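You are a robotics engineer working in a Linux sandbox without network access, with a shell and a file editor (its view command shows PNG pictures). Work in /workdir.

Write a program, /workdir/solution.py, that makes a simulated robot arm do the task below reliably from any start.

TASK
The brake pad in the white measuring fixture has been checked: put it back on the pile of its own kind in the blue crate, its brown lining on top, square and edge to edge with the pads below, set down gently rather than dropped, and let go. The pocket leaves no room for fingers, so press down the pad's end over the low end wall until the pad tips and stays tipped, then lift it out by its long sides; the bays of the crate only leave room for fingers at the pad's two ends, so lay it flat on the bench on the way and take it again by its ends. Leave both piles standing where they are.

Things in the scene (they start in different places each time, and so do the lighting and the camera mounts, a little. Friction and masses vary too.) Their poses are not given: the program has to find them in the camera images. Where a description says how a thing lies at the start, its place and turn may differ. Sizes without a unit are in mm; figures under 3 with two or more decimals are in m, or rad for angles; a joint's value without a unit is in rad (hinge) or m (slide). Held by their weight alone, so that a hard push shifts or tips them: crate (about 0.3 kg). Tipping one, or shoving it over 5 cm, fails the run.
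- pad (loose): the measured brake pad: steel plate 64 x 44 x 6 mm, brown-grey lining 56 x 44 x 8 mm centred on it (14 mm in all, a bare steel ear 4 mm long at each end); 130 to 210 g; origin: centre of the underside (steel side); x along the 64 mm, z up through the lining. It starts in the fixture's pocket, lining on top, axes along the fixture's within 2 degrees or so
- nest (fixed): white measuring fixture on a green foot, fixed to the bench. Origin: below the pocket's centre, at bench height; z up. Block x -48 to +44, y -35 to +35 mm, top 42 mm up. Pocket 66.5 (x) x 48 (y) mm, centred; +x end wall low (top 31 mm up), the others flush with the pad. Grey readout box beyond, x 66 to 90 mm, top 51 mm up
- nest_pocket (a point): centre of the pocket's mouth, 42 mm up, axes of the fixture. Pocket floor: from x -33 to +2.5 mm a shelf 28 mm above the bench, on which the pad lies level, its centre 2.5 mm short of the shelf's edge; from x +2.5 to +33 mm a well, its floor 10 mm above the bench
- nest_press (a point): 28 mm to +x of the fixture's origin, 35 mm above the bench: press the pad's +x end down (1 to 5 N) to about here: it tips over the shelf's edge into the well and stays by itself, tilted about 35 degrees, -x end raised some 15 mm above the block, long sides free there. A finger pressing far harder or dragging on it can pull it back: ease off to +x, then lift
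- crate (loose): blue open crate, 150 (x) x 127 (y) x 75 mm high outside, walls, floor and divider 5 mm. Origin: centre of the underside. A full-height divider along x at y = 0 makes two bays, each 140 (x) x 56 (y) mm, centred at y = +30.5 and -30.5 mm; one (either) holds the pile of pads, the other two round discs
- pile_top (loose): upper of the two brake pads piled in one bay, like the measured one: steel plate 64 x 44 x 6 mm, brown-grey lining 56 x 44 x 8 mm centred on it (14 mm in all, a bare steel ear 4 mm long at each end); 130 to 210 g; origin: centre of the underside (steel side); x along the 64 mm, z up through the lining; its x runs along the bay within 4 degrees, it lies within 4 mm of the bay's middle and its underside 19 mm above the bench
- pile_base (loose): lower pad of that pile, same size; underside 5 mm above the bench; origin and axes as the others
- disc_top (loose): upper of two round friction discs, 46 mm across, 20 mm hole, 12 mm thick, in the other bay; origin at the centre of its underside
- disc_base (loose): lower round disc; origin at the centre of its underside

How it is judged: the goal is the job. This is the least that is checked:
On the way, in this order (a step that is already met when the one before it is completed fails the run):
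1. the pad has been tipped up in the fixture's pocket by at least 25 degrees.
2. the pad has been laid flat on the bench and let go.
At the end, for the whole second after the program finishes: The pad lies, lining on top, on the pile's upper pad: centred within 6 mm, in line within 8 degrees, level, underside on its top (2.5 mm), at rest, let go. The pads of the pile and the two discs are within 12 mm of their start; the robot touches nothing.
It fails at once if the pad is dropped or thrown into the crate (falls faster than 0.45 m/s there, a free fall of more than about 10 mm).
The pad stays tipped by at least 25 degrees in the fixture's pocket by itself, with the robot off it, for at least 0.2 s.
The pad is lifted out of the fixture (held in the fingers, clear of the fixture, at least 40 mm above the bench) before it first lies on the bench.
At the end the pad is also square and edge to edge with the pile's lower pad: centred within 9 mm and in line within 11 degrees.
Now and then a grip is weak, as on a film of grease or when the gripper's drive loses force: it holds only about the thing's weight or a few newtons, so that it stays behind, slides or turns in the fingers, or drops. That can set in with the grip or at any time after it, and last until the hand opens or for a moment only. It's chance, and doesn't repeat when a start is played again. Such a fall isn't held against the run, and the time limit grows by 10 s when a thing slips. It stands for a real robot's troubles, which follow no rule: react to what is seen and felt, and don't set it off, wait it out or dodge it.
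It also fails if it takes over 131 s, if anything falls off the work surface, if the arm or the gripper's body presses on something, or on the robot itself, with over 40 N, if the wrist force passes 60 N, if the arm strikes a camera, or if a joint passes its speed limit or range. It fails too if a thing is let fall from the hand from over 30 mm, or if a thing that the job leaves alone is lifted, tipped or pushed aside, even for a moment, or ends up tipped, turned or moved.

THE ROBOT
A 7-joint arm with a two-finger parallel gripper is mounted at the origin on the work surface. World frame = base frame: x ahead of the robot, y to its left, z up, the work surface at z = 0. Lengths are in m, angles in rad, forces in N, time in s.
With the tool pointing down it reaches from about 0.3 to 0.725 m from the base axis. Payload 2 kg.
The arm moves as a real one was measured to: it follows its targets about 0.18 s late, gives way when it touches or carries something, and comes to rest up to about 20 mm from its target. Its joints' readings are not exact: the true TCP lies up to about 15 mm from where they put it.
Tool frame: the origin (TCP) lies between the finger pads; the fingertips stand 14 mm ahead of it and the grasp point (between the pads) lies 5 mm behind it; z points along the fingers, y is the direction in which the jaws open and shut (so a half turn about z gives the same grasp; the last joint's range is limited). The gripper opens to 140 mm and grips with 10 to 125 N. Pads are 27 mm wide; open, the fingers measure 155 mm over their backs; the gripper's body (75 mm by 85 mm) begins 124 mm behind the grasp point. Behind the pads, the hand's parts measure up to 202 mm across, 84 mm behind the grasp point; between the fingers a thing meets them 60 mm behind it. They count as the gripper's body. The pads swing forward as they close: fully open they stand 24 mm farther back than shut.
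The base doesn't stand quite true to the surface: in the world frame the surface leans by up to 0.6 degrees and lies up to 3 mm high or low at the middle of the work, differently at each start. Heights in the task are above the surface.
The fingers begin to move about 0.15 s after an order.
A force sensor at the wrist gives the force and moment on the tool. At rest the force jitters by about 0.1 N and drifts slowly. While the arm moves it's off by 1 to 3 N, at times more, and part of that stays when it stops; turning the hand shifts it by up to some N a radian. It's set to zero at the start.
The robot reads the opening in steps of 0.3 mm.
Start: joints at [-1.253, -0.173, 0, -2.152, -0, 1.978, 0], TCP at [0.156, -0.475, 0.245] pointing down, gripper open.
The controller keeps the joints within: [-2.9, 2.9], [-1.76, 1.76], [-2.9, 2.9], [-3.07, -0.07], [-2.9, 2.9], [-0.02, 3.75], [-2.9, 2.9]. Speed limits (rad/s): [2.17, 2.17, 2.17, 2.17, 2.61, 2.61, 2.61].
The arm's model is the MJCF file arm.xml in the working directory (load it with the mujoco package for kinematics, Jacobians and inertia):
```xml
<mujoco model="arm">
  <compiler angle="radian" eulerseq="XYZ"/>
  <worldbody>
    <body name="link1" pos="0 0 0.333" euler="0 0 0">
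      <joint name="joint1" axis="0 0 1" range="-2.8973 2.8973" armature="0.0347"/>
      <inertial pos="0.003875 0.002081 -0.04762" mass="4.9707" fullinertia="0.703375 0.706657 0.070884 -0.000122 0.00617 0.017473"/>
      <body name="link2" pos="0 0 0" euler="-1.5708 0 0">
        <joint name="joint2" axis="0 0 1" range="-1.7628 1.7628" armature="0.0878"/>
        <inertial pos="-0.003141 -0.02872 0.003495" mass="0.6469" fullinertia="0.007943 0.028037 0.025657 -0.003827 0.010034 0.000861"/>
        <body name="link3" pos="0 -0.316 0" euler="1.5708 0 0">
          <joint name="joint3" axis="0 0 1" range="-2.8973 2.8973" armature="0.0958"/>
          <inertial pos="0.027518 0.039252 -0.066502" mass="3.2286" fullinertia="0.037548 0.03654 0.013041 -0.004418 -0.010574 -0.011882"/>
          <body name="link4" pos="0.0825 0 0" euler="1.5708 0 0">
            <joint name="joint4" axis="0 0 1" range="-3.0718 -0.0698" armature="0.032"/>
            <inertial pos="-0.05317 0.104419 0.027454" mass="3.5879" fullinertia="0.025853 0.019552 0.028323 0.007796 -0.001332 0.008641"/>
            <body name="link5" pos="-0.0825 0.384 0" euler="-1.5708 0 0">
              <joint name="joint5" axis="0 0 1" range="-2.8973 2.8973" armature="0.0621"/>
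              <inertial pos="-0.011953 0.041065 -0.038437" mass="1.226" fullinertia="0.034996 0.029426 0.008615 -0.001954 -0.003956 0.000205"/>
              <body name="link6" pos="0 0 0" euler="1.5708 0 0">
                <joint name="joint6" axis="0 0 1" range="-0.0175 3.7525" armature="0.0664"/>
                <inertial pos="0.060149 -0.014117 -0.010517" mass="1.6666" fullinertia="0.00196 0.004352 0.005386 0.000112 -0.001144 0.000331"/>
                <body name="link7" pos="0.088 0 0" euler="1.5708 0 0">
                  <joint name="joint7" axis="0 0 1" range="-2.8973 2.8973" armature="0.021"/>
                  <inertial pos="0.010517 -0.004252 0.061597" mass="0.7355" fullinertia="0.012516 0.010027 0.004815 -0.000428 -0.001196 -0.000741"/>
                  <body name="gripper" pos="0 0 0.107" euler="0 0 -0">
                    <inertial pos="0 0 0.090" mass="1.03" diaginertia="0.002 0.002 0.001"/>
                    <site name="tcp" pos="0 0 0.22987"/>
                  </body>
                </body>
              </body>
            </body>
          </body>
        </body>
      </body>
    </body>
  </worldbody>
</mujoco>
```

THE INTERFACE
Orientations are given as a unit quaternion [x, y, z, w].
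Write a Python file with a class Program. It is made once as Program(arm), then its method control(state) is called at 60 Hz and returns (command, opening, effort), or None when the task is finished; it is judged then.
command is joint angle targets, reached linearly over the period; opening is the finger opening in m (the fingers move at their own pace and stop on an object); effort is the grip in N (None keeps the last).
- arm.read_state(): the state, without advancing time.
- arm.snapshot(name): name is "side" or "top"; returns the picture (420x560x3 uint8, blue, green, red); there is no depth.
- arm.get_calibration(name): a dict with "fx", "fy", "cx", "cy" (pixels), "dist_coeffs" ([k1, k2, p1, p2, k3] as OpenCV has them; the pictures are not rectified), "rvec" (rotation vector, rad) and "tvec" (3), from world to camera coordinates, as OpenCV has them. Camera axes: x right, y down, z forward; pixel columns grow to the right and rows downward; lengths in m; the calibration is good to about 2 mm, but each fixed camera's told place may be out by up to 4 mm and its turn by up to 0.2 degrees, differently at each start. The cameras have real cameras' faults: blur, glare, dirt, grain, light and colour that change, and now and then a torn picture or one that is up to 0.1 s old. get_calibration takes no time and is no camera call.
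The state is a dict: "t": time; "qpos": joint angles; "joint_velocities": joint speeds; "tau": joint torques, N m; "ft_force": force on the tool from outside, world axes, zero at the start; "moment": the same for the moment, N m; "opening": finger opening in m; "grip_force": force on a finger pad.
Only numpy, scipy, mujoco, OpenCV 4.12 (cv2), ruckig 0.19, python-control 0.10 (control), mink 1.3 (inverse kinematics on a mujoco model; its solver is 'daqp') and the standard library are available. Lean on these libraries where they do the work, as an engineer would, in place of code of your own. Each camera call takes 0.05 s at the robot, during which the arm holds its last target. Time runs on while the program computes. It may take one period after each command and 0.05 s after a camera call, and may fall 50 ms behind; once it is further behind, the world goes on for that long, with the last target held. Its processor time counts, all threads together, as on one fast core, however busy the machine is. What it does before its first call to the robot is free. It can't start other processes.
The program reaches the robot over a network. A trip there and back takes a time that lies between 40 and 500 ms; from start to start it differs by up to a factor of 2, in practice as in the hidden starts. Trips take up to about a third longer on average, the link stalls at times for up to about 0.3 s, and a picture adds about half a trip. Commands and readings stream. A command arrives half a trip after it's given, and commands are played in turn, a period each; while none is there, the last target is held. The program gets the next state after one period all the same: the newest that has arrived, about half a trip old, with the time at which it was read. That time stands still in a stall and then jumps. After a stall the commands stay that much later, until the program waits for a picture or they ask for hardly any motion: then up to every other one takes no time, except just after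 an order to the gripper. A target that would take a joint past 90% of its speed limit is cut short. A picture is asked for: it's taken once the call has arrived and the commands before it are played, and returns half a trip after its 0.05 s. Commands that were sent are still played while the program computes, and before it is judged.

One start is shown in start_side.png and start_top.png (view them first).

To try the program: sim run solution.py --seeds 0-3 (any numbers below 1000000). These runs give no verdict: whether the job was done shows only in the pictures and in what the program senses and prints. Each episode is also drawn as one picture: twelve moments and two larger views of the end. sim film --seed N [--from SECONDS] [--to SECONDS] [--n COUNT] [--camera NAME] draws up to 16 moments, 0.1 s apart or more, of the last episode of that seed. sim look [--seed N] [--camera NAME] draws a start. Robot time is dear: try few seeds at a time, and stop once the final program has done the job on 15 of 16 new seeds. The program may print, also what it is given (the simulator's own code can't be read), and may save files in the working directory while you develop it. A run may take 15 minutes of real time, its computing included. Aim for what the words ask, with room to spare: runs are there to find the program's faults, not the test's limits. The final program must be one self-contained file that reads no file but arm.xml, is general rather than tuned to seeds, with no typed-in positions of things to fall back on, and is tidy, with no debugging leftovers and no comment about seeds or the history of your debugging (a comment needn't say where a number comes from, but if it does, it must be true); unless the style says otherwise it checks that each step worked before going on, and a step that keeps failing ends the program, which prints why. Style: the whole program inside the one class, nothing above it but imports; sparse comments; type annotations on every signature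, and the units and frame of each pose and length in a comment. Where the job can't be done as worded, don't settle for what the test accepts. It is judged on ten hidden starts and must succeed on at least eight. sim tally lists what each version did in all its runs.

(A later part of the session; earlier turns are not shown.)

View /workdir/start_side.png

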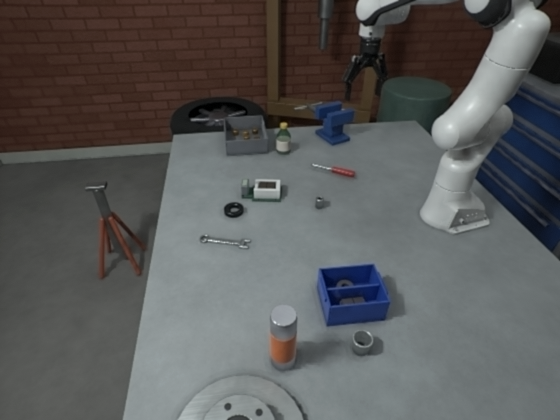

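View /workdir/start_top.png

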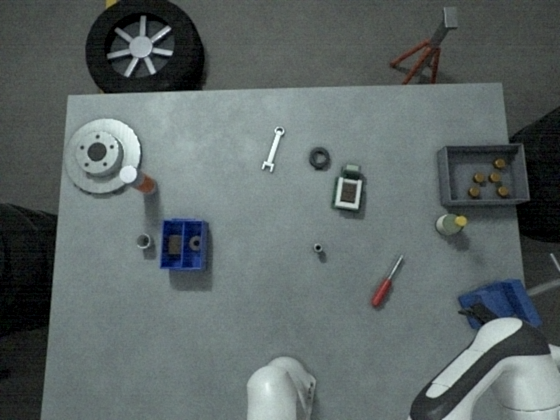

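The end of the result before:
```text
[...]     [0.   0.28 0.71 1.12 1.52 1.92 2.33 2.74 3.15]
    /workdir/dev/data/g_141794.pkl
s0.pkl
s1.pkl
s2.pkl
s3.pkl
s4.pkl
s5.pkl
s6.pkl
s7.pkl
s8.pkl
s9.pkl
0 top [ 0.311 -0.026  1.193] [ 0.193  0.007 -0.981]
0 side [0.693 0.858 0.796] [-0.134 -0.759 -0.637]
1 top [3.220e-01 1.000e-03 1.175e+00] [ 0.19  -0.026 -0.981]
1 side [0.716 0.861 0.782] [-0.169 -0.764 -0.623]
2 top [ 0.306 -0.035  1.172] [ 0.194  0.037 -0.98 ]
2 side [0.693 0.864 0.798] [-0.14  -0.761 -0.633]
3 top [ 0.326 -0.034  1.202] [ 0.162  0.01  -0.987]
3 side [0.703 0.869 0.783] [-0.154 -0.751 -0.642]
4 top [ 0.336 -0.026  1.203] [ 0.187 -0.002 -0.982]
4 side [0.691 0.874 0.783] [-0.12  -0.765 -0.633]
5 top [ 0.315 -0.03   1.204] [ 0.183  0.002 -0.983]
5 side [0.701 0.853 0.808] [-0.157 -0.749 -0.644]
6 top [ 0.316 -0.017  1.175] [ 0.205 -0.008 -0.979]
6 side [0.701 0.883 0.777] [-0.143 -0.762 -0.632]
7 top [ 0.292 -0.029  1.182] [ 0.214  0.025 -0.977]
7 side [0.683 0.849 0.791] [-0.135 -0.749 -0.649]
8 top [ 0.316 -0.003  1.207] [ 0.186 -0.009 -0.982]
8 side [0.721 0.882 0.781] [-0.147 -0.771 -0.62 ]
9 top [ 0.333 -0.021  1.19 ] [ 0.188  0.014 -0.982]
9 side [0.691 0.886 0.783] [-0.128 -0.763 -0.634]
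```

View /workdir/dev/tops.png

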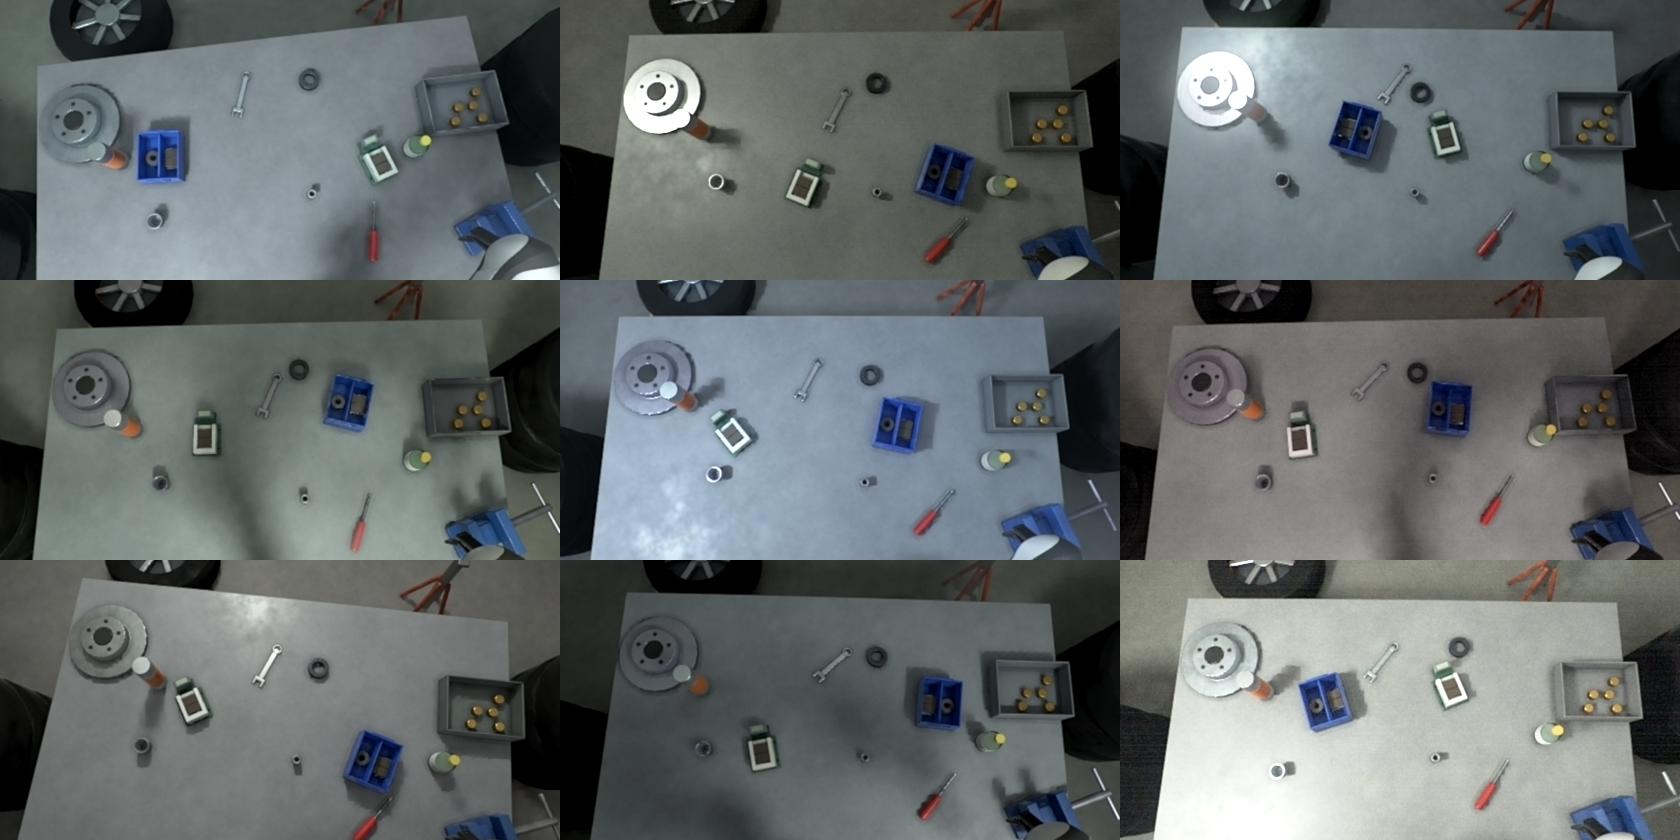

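```bash
cd /workdir/dev; cat > crops.py <<'E'
import pickle,cv2,numpy as np
P={0:((348,190),(185,245)),1:((378,218),(162,217)),2:((245,243),(385,235)),3:((325,195),(236,190)),4:((205,215),(348,183)),5:((172,213),(338,205)),6:((181,215),(330,188)),7:((192,202),(373,262)),8:((202,247),(379,203)),9:((331,187),(206,201))}
def ray(c,uv,z):
    K=np.array([[c['fx'],0,c['cx']],[0,c['fy'],c['cy']],[0,0,1]]);R=cv2.Rodrigues(c['rvec'])[0];o=-R.T@c['tvec']
    n=cv2.undistortPoints(np.array([[uv]],float),K,c['dist_coeffs'])[0,0];d=R.T@[*n,1];return o+d*(z-o[2])/d[2]
def proj(c,p):
    K=np.array([[c['fx'],0,c['cx']],[0,c['fy'],c['cy']],[0,0,1]])
    return cv2.projectPoints(np.array([p]),c['rvec'],c['tvec'],K,c['dist_coeffs'])[0][0,0]
rows=[]
for s in range(10):
    d=pickle.load(open(f'data/s{s}.pkl','rb'));row=[]
    for uv in P[s]:
        p=ray(d['cal']['top'],uv,0.04);print(s,np.round(p,3))
        for n in('top','side'):
            im=np.mean(np.array(d['img'][n]),0).astype(np.uint8);u,v=proj(d['cal'][n],p).astype(int)
            row.append(cv2.resize(im[v-38:v+38,u-38:u+38],None,fx=5,fy=5,interpolation=cv2.INTER_CUBIC))
    rows.append(np.hstack(row))
cv2.imwrite('c1.png',np.vstack(rows[:4]));cv2.imwrite('c2.png',np.vstack(rows[4:8]))
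E
python crops.py
```

View /workdir/dev/c1.png

View /workdir/dev/c2.png

```text
0 [ 0.603 -0.235  0.04 ]
0 [0.422 0.274 0.04 ]
1 [ 0.477 -0.328  0.04 ]
1 [0.565 0.336 0.04 ]
2 [0.427 0.112 0.04 ]
2 [ 0.45  -0.313  0.04 ]
3 [ 0.565 -0.166  0.04 ]
3 [0.578 0.117 0.04 ]
4 [0.546 0.208 0.04 ]
4 [ 0.638 -0.251  0.04 ]
5 [0.523 0.314 0.04 ]
5 [ 0.546 -0.214  0.04 ]
6 [0.543 0.279 0.04 ]
6 [ 0.62  -0.187  0.04 ]
7 [0.535 0.277 0.04 ]
7 [ 0.411 -0.301  0.04 ]
8 [0.412 0.225 0.04 ]
8 [ 0.566 -0.334  0.04 ]
9 [ 0.628 -0.167  0.04 ]
9 [0.577 0.228 0.04 ]
```

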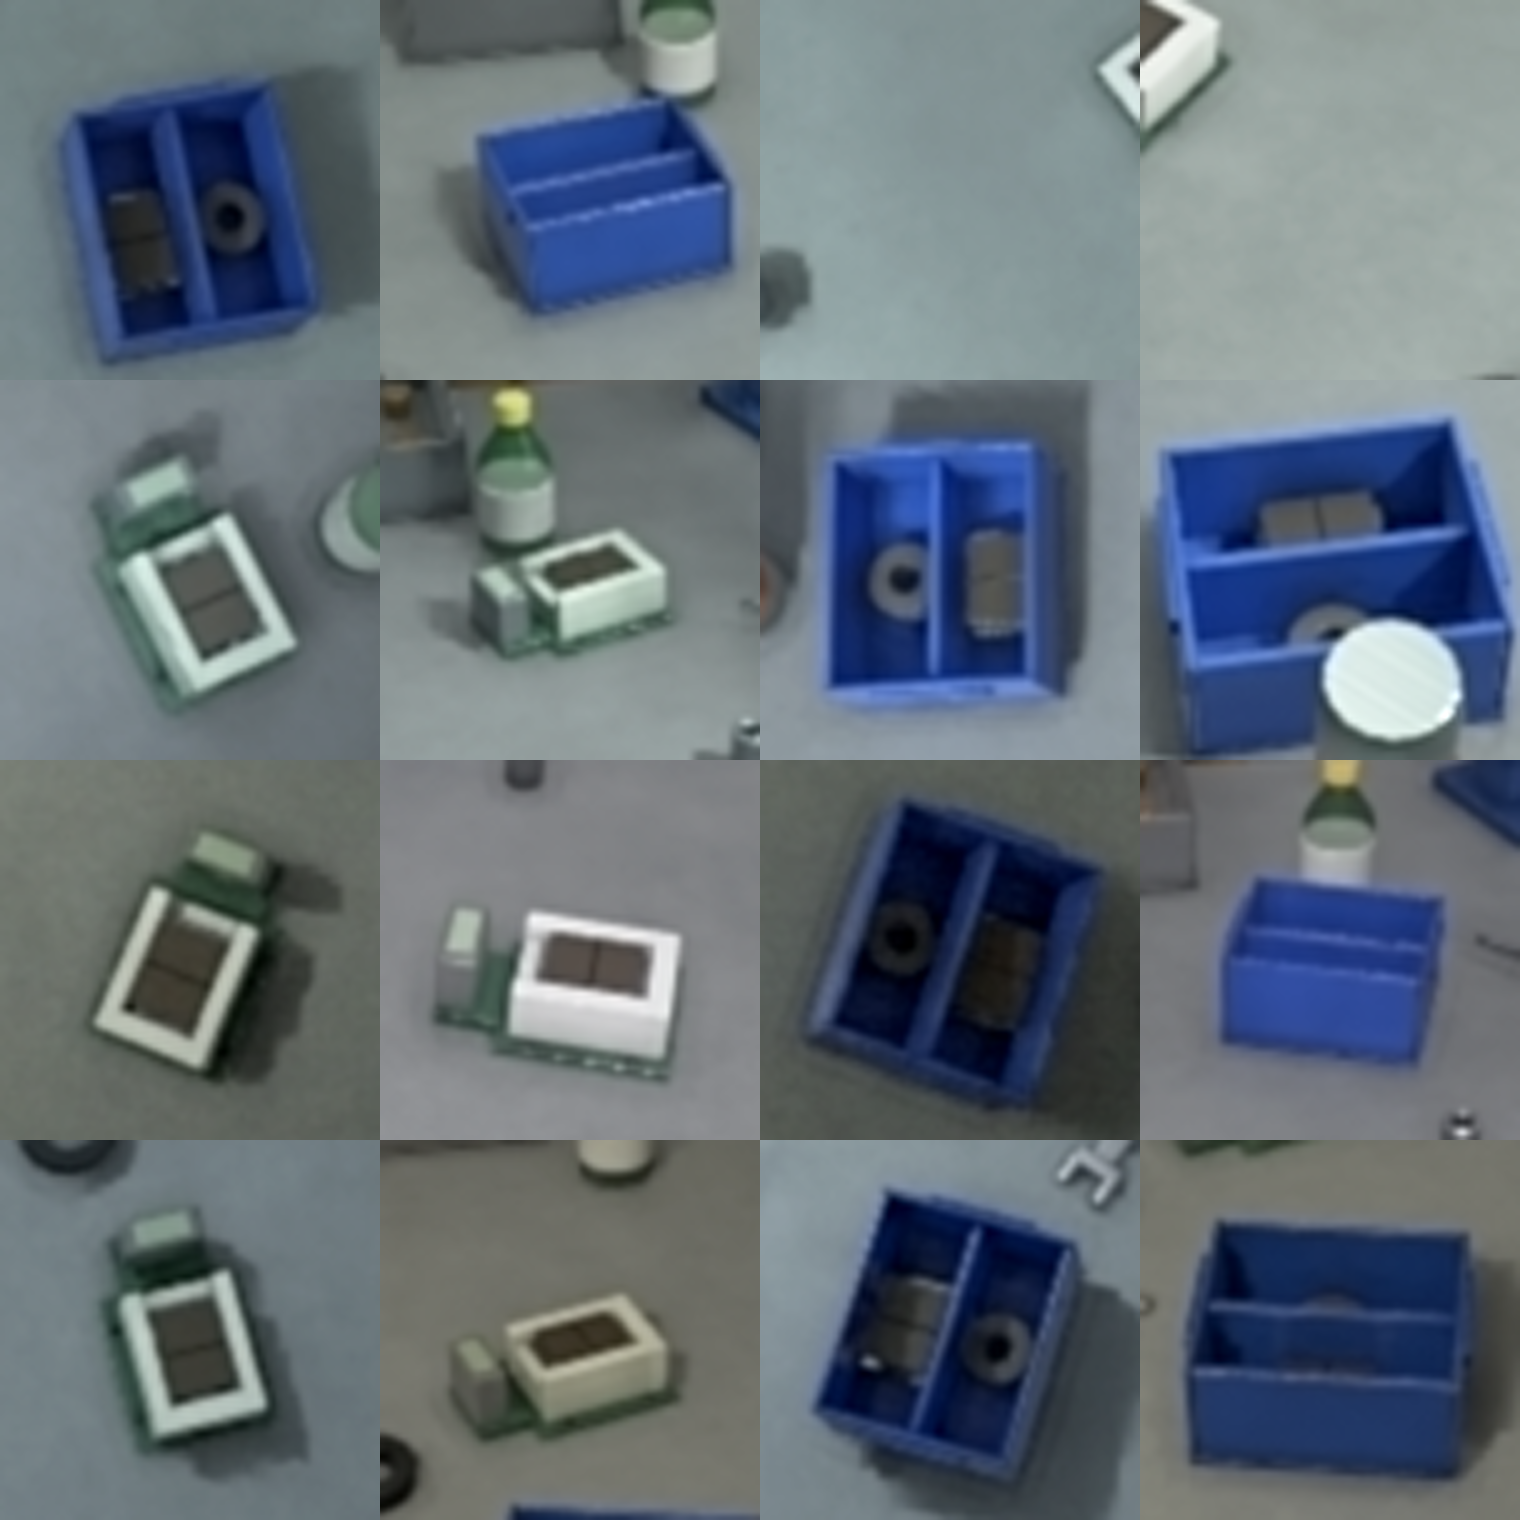

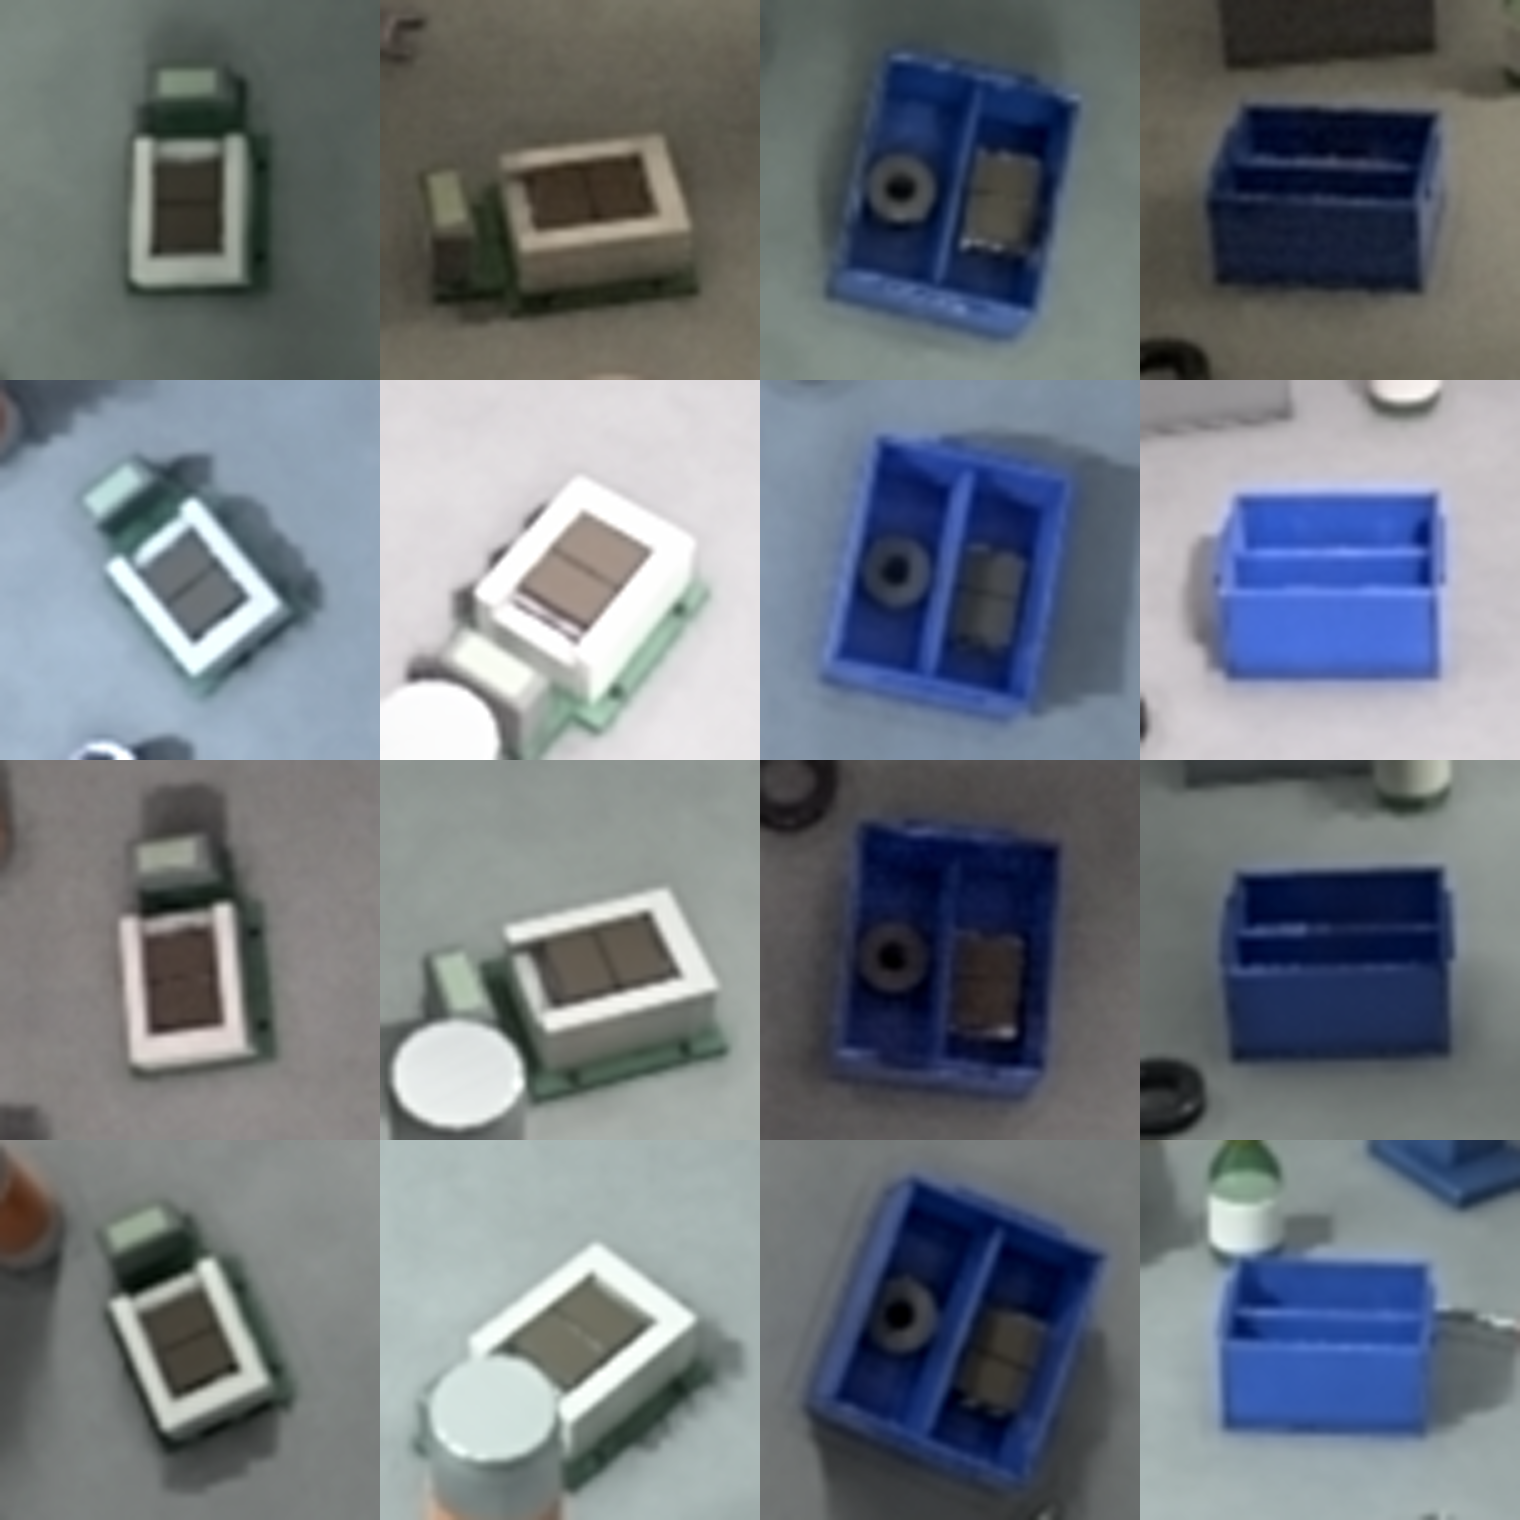

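```bash
cd /workdir; cat > dev/exp1.py <<'E'
import numpy as np, pickle, mujoco
from scipy.spatial.transform import Rotation as Ro
class Program:
    def __init__(s, arm):
        s.arm=arm; s.m=mujoco.MjModel.from_xml_path('arm.xml'); s.d=mujoco.MjData(s.m)
        s.g=None; s.log=[]; s.op=0.14; s.pics=[]; s.tag=''
    def fk(s,q):
        s.d.qpos[:]=q; mujoco.mj_kinematics(s.m,s.d); mujoco.mj_comPos(s.m,s.d)
        return s.d.site_xpos[0].copy(), s.d.site_xmat[0].reshape(3,3).copy()
    def ik(s,p,R,q):
        q=q.copy()
        for i in range(4):
            pp,RR=s.fk(q); J=np.zeros((6,7)); mujoco.mj_jacSite(s.m,s.d,J[:3],J[3:],0)
            e=np.r_[p-pp,Ro.from_matrix(R@RR.T).as_rotvec()]
            J[:,2]=0
            q+=J.T@np.linalg.solve(J@J.T+1e-6*np.eye(6),e)
        return q
    def move(s,p,T,R=None,lin=False,stop=None):
        p0,R0=s.fk(s.q); R=R0 if R is None else R; rv=Ro.from_matrix(R@R0.T).as_rotvec(); n=int(T*60)
        for i in range(1,n+1):
            a=i/n; a=a if lin else a**3*(10-15*a+6*a*a)
            s.q=s.ik(p0+(np.array(p)-p0)*a,Ro.from_rotvec(rv*a).as_matrix()@R0,s.q); yield
            if stop and stop(): return
    def wait(s,T):
        for i in range(int(T*60)): yield
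    def snap(s):
        s.pics.append((s.tag,s.st,{n:s.arm.snapshot(n) for n in('top','side')}))
    def run(s):
        s.q=s.st['qpos'].copy()
        print(s.fk(s.q))
        R=np.diag([1.,-1,-1]); s.op=0
        s.tag='go'; yield from s.move([0.45,-0.25,0.25],2,R); yield from s.move([0.5,0,0.1],2,R); yield from s.wait(2); s.snap()
        c=np.array([0.5,0,0.1])
        for ax in range(3):
            s.tag='ramp%d'%ax
            for dlt,T in((0.03,2),(-0.0,2)):
                p=c.copy();p[ax]+=dlt; yield from s.move(p,T,lin=True); yield from s.wait(1)
        s.tag='down'
        yield from s.move([0.5,0,0.05],1); yield from s.wait(0.7)
        for op in(0,0.044,0.064,0.1):
            s.tag='touch%d'%(op*1000); s.op=op; yield from s.wait(1.0)
            f0=s.st['ft_force'][2]
            yield from s.move([0.5,0,-0.06],5,lin=True,stop=lambda:s.st['ft_force'][2]-f0>10); yield from s.wait(0.8)
            print(op,s.st['opening'],s.fk(s.st['qpos'])[0],s.fk(s.q)[0],s.st['ft_force']); s.snap()
            yield from s.move([0.5,0,0.04],1)
        s.tag='end'
        pickle.dump((s.log,s.pics,{n:s.arm.get_calibration(n) for n in('top','side')}),open('/workdir/dev/data/exp1.pkl','wb'))
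    def control(s, st):
        s.st=st
        if s.g is None: s.g=s.run()
        try: next(s.g)
        except StopIteration: return None
        s.log.append((s.tag,st,s.q.copy(),s.fk(s.q)[0],s.fk(st['qpos'])[0],s.op))
        return s.q,s.op,40
E
time sim run dev/exp1.py --seeds 1; python -c "import matplotlib; print(matplotlib.__version__)"; ls pics
```

```text
seed 1: ran (50.23 s, 0.08 s of it while the program computed)
  peaks (forces smoothed over 0.04 s; joint_speed as a share of its limit): {'wrist_N': 9.65, 'joint_speed': 0.34}
  printed:
    (array([ 0.15577157, -0.47351375,  0.24376997]), array([[ 3.12489575e-01, -9.49920755e-01, -9.08600479e-04],
           [-9.49916620e-01, -3.12490896e-01,  2.80271851e-03],
           [-2.94628985e-03, -1.27256189e-05, -9.99995660e-01]]))
    0 0.0 [0.4977539  0.00425083 0.01840524] [ 5.00000000e-01 -2.00933830e-16  7.83333333e-03] [-2.62236803  0.83639383  9.29300024]
    0.044 0.04402 [0.49727626 0.00418932 0.01743508] [5.00000000e-01 1.35264331e-16 7.66666667e-03] [-2.01644536  0.89456951  8.05244111]
    0.064 0.06386 [0.4971731  0.0041595  0.01534454] [ 5.00000000e-01 -1.10869599e-17  5.66666667e-03] [-2.43195015  0.9969449   8.08295479]
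    0.1 0.10013 [0.49732573 0.00416933 0.00861221] [ 5.00000000e-01 -1.78020274e-17 -1.33333333e-03] [-2.85196146  0.79938361  8.38766201]
seed 1 drawn, picture: /workdir/pics/film_11_1.png
1 run
3.11.2
film_11_1.png
look_1.png
look_2.png
look_3.png

real	1m41.546s
user	0m0.037s
sys	0m0.007s
```

```bash
cd /workdir/dev; cat > pl.py <<'E'
import pickle,numpy as np,matplotlib.pyplot as plt,cv2
log,pics,cal=pickle.load(open('data/exp1.pkl','rb'))
t=np.arange(len(log))/60;c=np.array([l[3] for l in log]);p=np.array([l[4] for l in log]);f=np.array([l[1]['ft_force'] for l in log])
q=np.array([l[1]['qpos'] for l in log]);qc=np.array([l[2] for l in log])
fig,a=plt.subplots(6,1,figsize=(18,16),sharex=True)
for i in range(3):
    a[i].plot(t,c[:,i]*1e3);a[i].plot(t,p[:,i]*1e3);a[i].grid()
a[0].set_ylim(490,535);a[1].set_ylim(-5,40);a[2].set_ylim(-10,140)
a[3].plot(t,f);a[3].grid();a[4].plot(t,(q-qc)*1e3);a[4].set_ylim(-40,40);a[4].legend('1234567');a[4].grid();a[5].plot(t,[l[1]['opening'] for l in log],t,[l[5] for l in log])
plt.tight_layout();plt.savefig('p.png',dpi=90)
cv2.imwrite('c1.png',np.vstack([np.hstack([cv2.resize(pp[2][n][80:300,150:420],None,fx=3,fy=3,interpolation=cv2.INTER_CUBIC) for n in('top','side')]) for pp in (pics[0],pics[3])]))
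E
python pl.py
```

View /workdir/dev/p.png

View /workdir/dev/c1.png

View /workdir/pics/film_11_1.png

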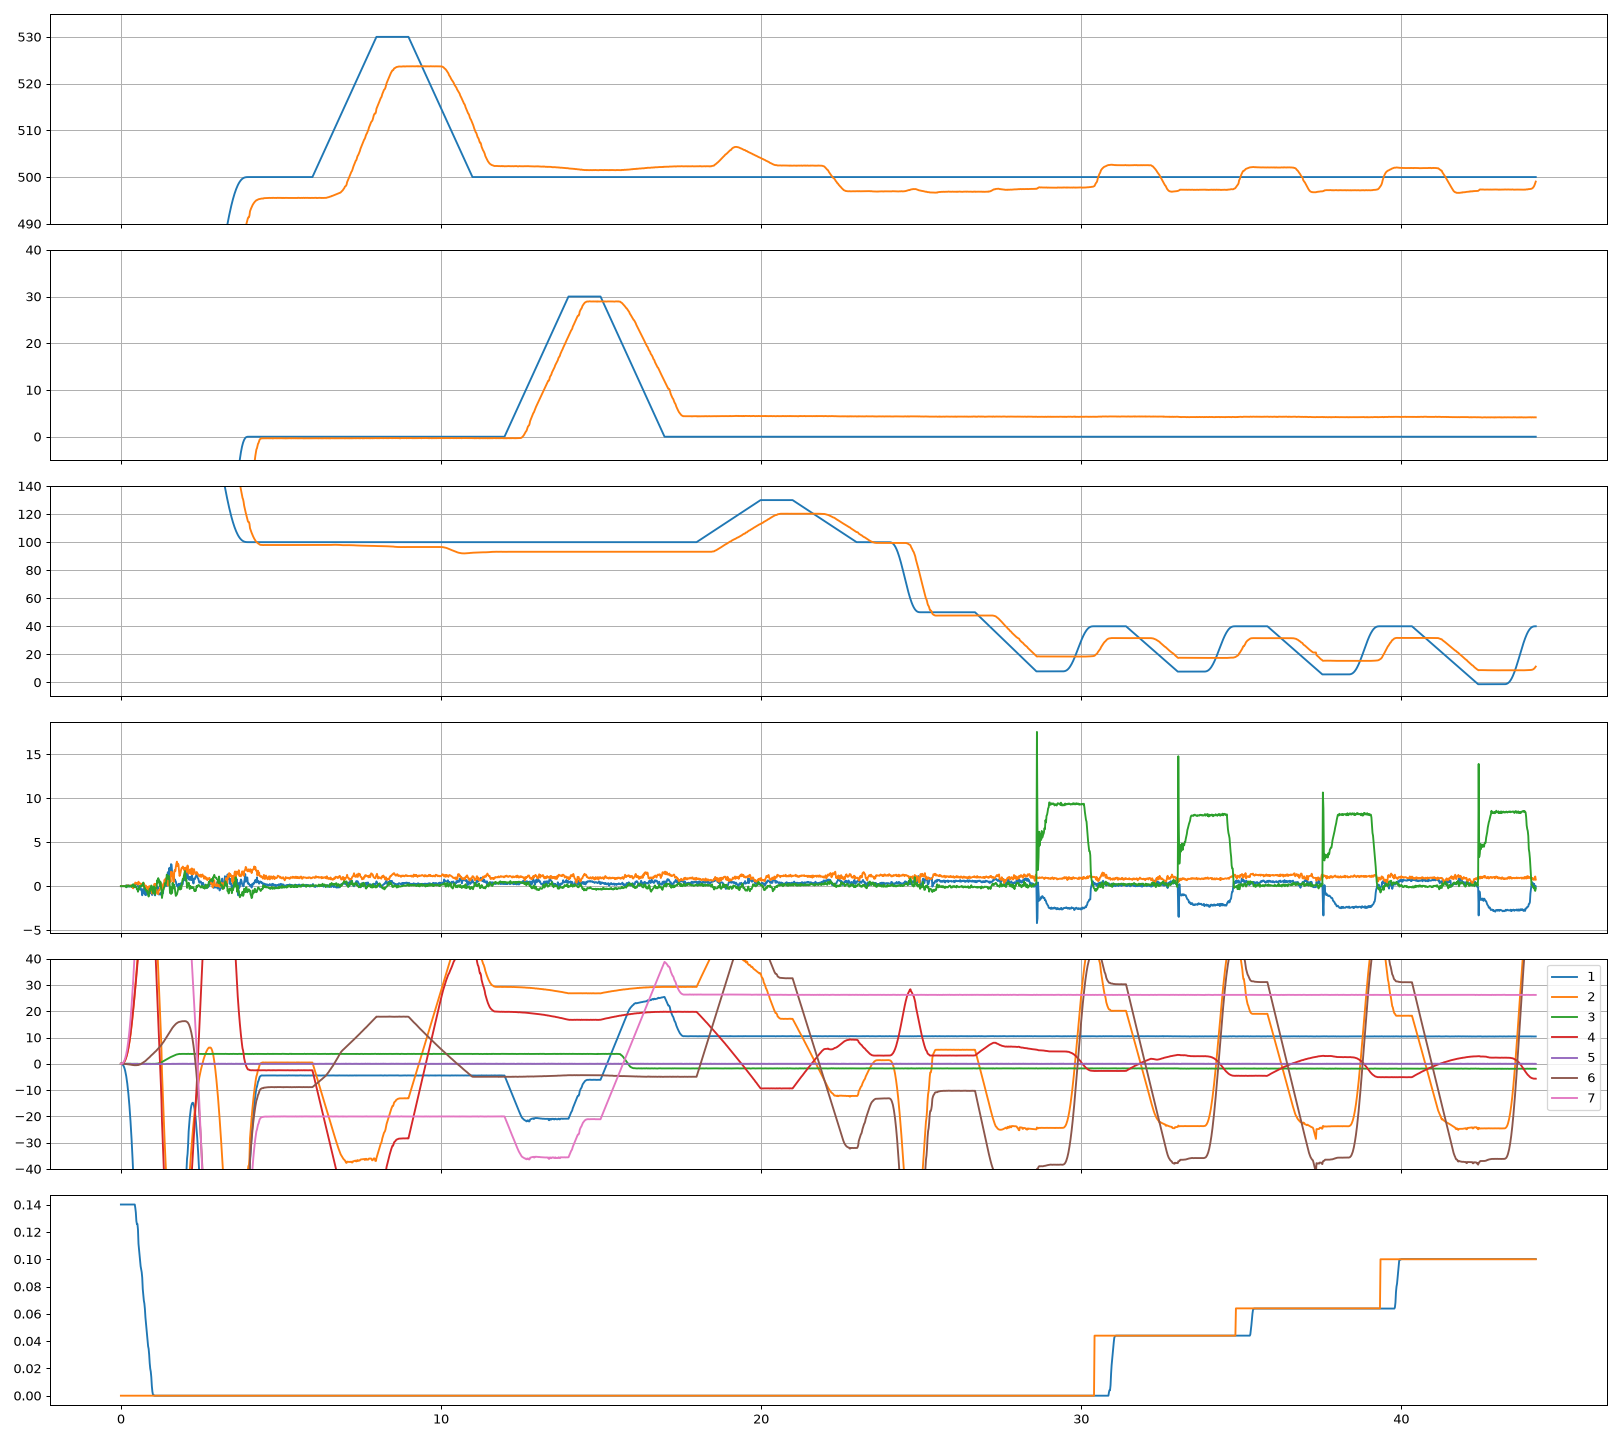

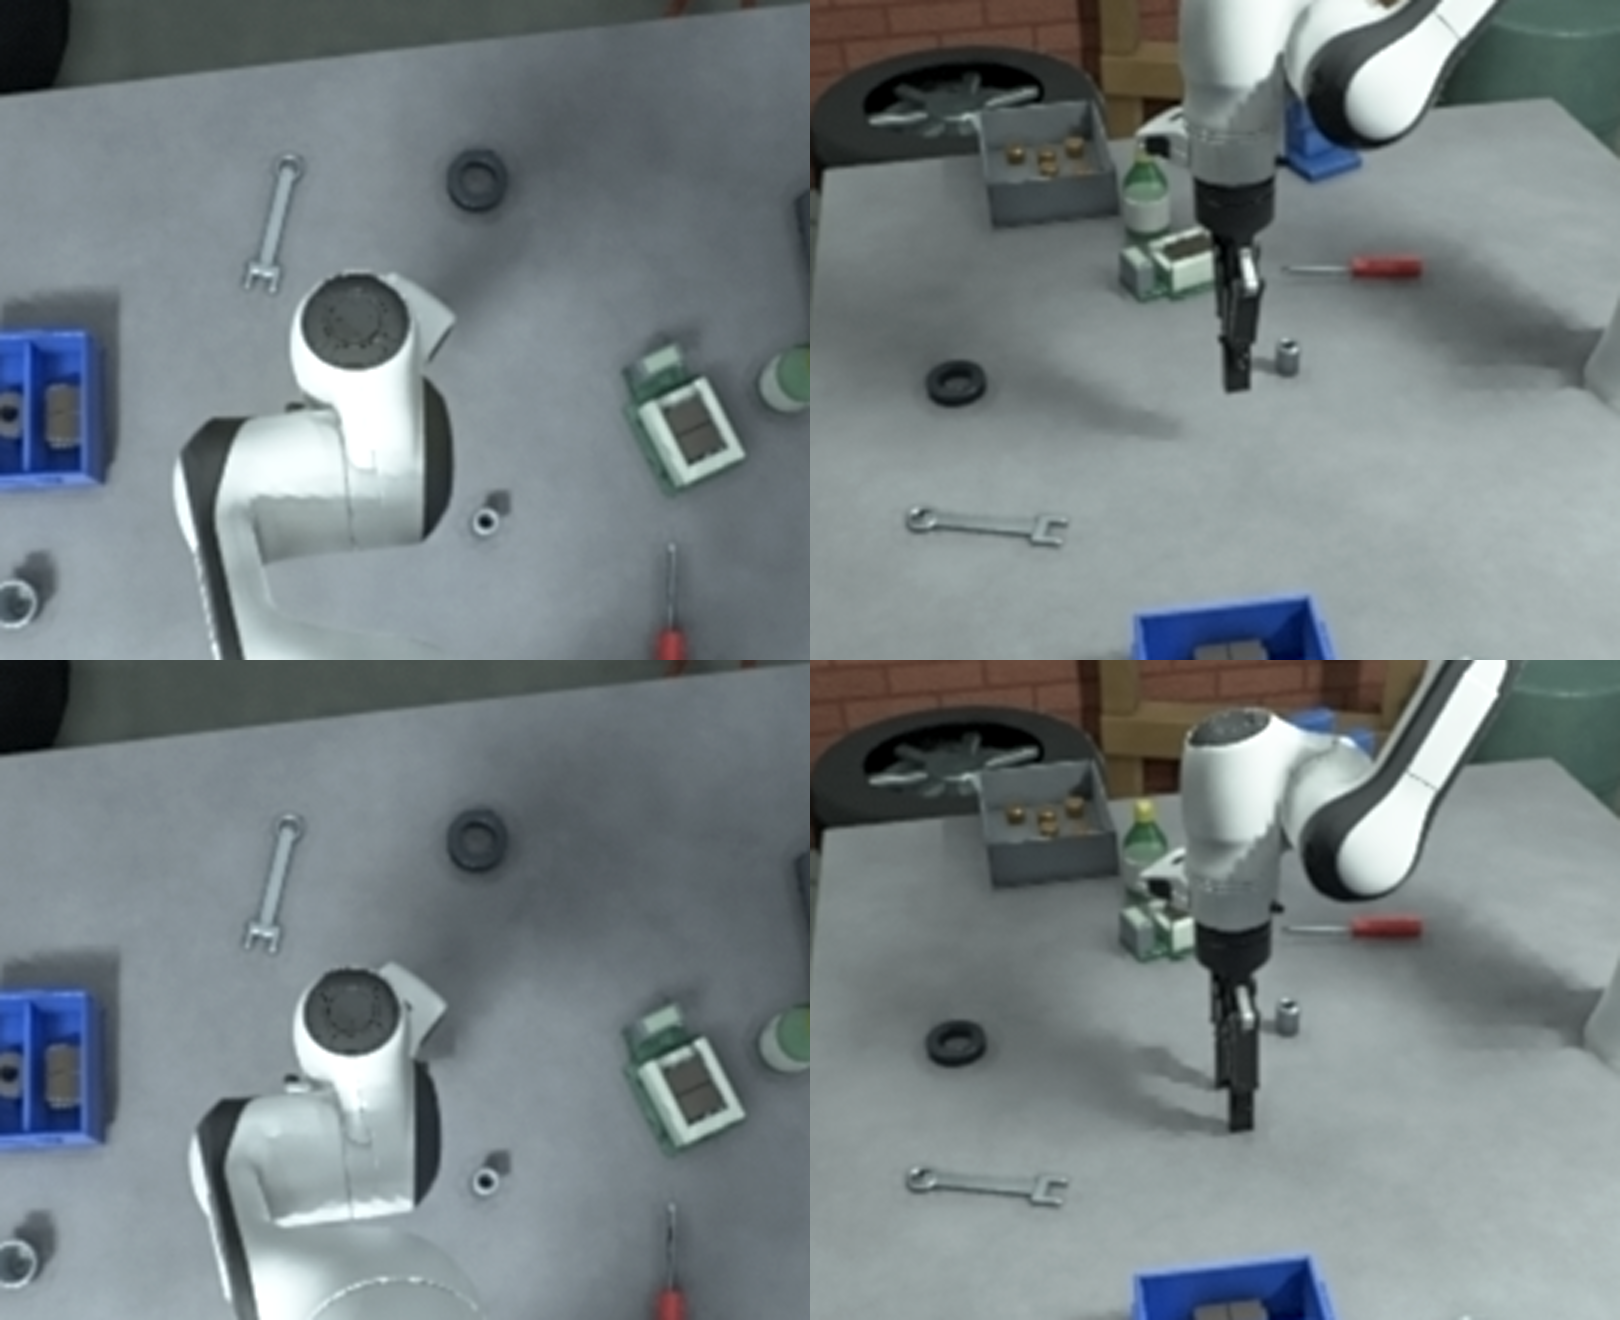

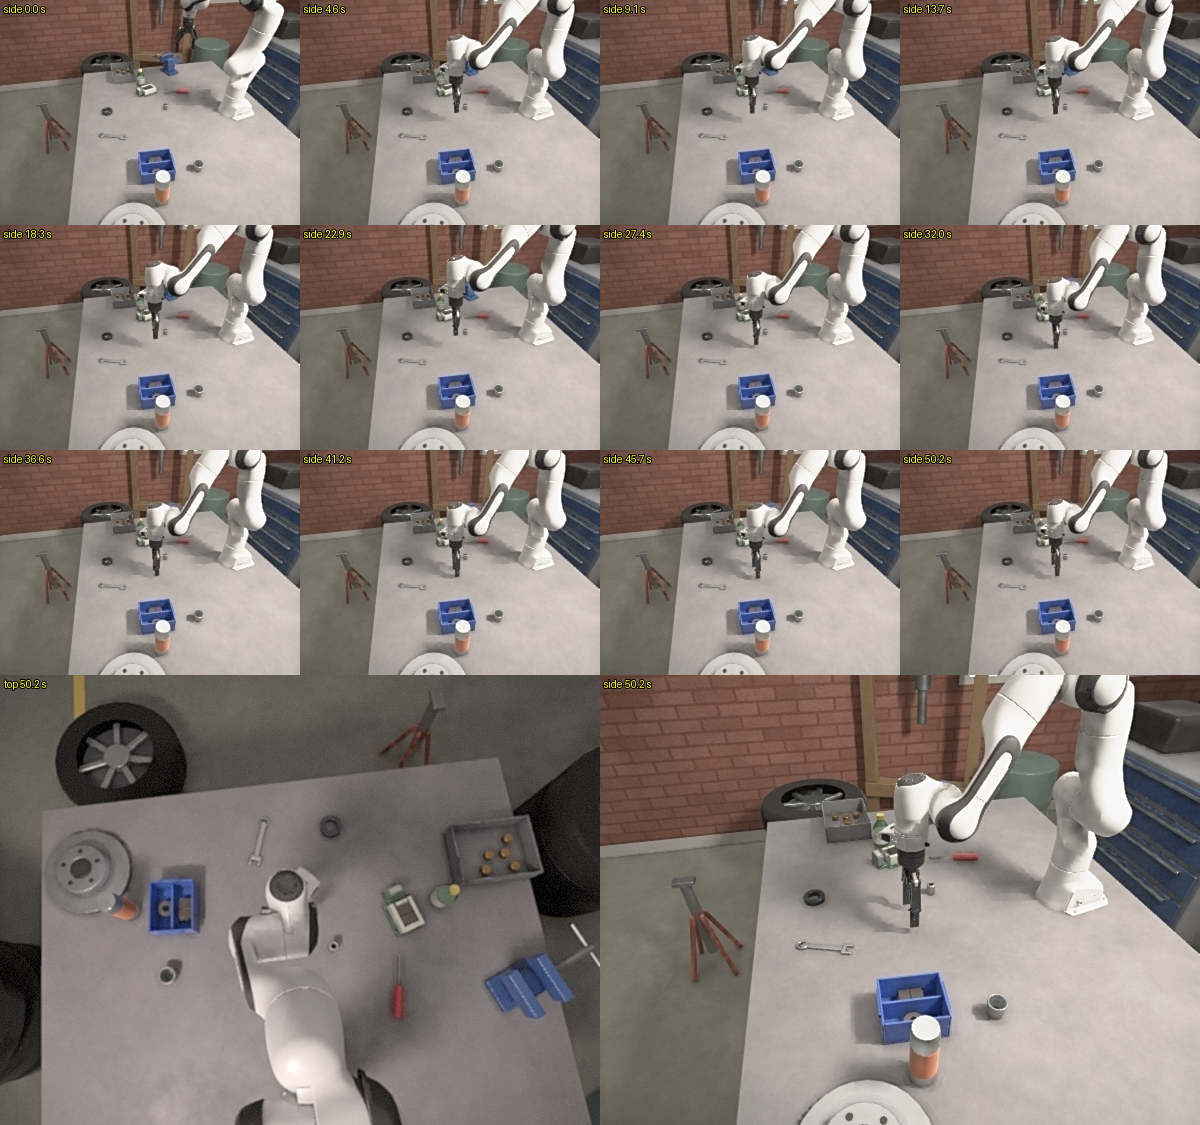

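```bash
cd /workdir/dev; cat > id1.py <<'E'
import pickle,numpy as np,matplotlib.pyplot as plt,mujoco
log,pics,cal=pickle.load(open('data/exp1.pkl','rb'))
m=mujoco.MjModel.from_xml_path('../arm.xml');d=mujoco.MjData(m)
ts=np.array([l[1]['t'] for l in log]);q=np.array([l[1]['qpos'] for l in log]);qc=np.array([l[2] for l in log]);tau=np.array([l[1]['tau'] for l in log]);v=np.array([l[1]['joint_velocities'] for l in log])
f=np.array([l[1]['ft_force'] for l in log])
G=[];Js=[]
for x in q:
    d.qpos[:]=x;mujoco.mj_forward(m,d);G.append(d.qfrc_bias.copy());J=np.zeros((6,7));mujoco.mj_jacSite(m,d,J[:3],J[3:],0);Js.append(J)
G=np.array(G);Js=np.array(Js);t=np.arange(len(log))/60
fig,a=plt.subplots(8,1,figsize=(18,18),sharex=True)
Kq=np.diag([40,30,50,25,35,25,10.]);Kx=np.diag([750,750,750,15,15,15.])
L=20
qd=np.vstack([qc[:1].repeat(L,0),qc[:-L]])
def Jf(x):
    d.qpos[:]=x;mujoco.mj_forward(m,d);J=np.zeros((6,7));mujoco.mj_jac(m,d,J[:3],J[3:],d.body('gripper').xpos,d.body('gripper').id);return J
Jl=np.array([Jf(x) for x in q])
Kx2=np.diag([400,400,400,15,15,15.])
pr=np.array([(Kq+J.T@Kx2@J)@(a_-b) for J,a_,b in zip(Jl,qd,q)])
for i in range(7):
    a[i].plot(t,(tau-G)[:,i]);a[i].plot(t,pr[:,i]);a[i].plot(t,v[:,i]*20,'k',lw=.5);a[i].set_ylim(-4,4);a[i].grid()
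a[7].plot(t,ts-t);plt.tight_layout();plt.savefig('p.png',dpi=90)
print(np.std(q[300:350],0),np.std(v[300:350],0))
E
python id1.py
```

View /workdir/dev/p.png

```text
[2.12909293e-05 1.74847762e-05 2.26306878e-05 1.92183437e-05
 1.91542536e-05 1.91866062e-05 1.67674288e-05] [0.00075978 0.00064714 0.00081418 0.00090867 0.00090033 0.00093254
 0.00069316]
```

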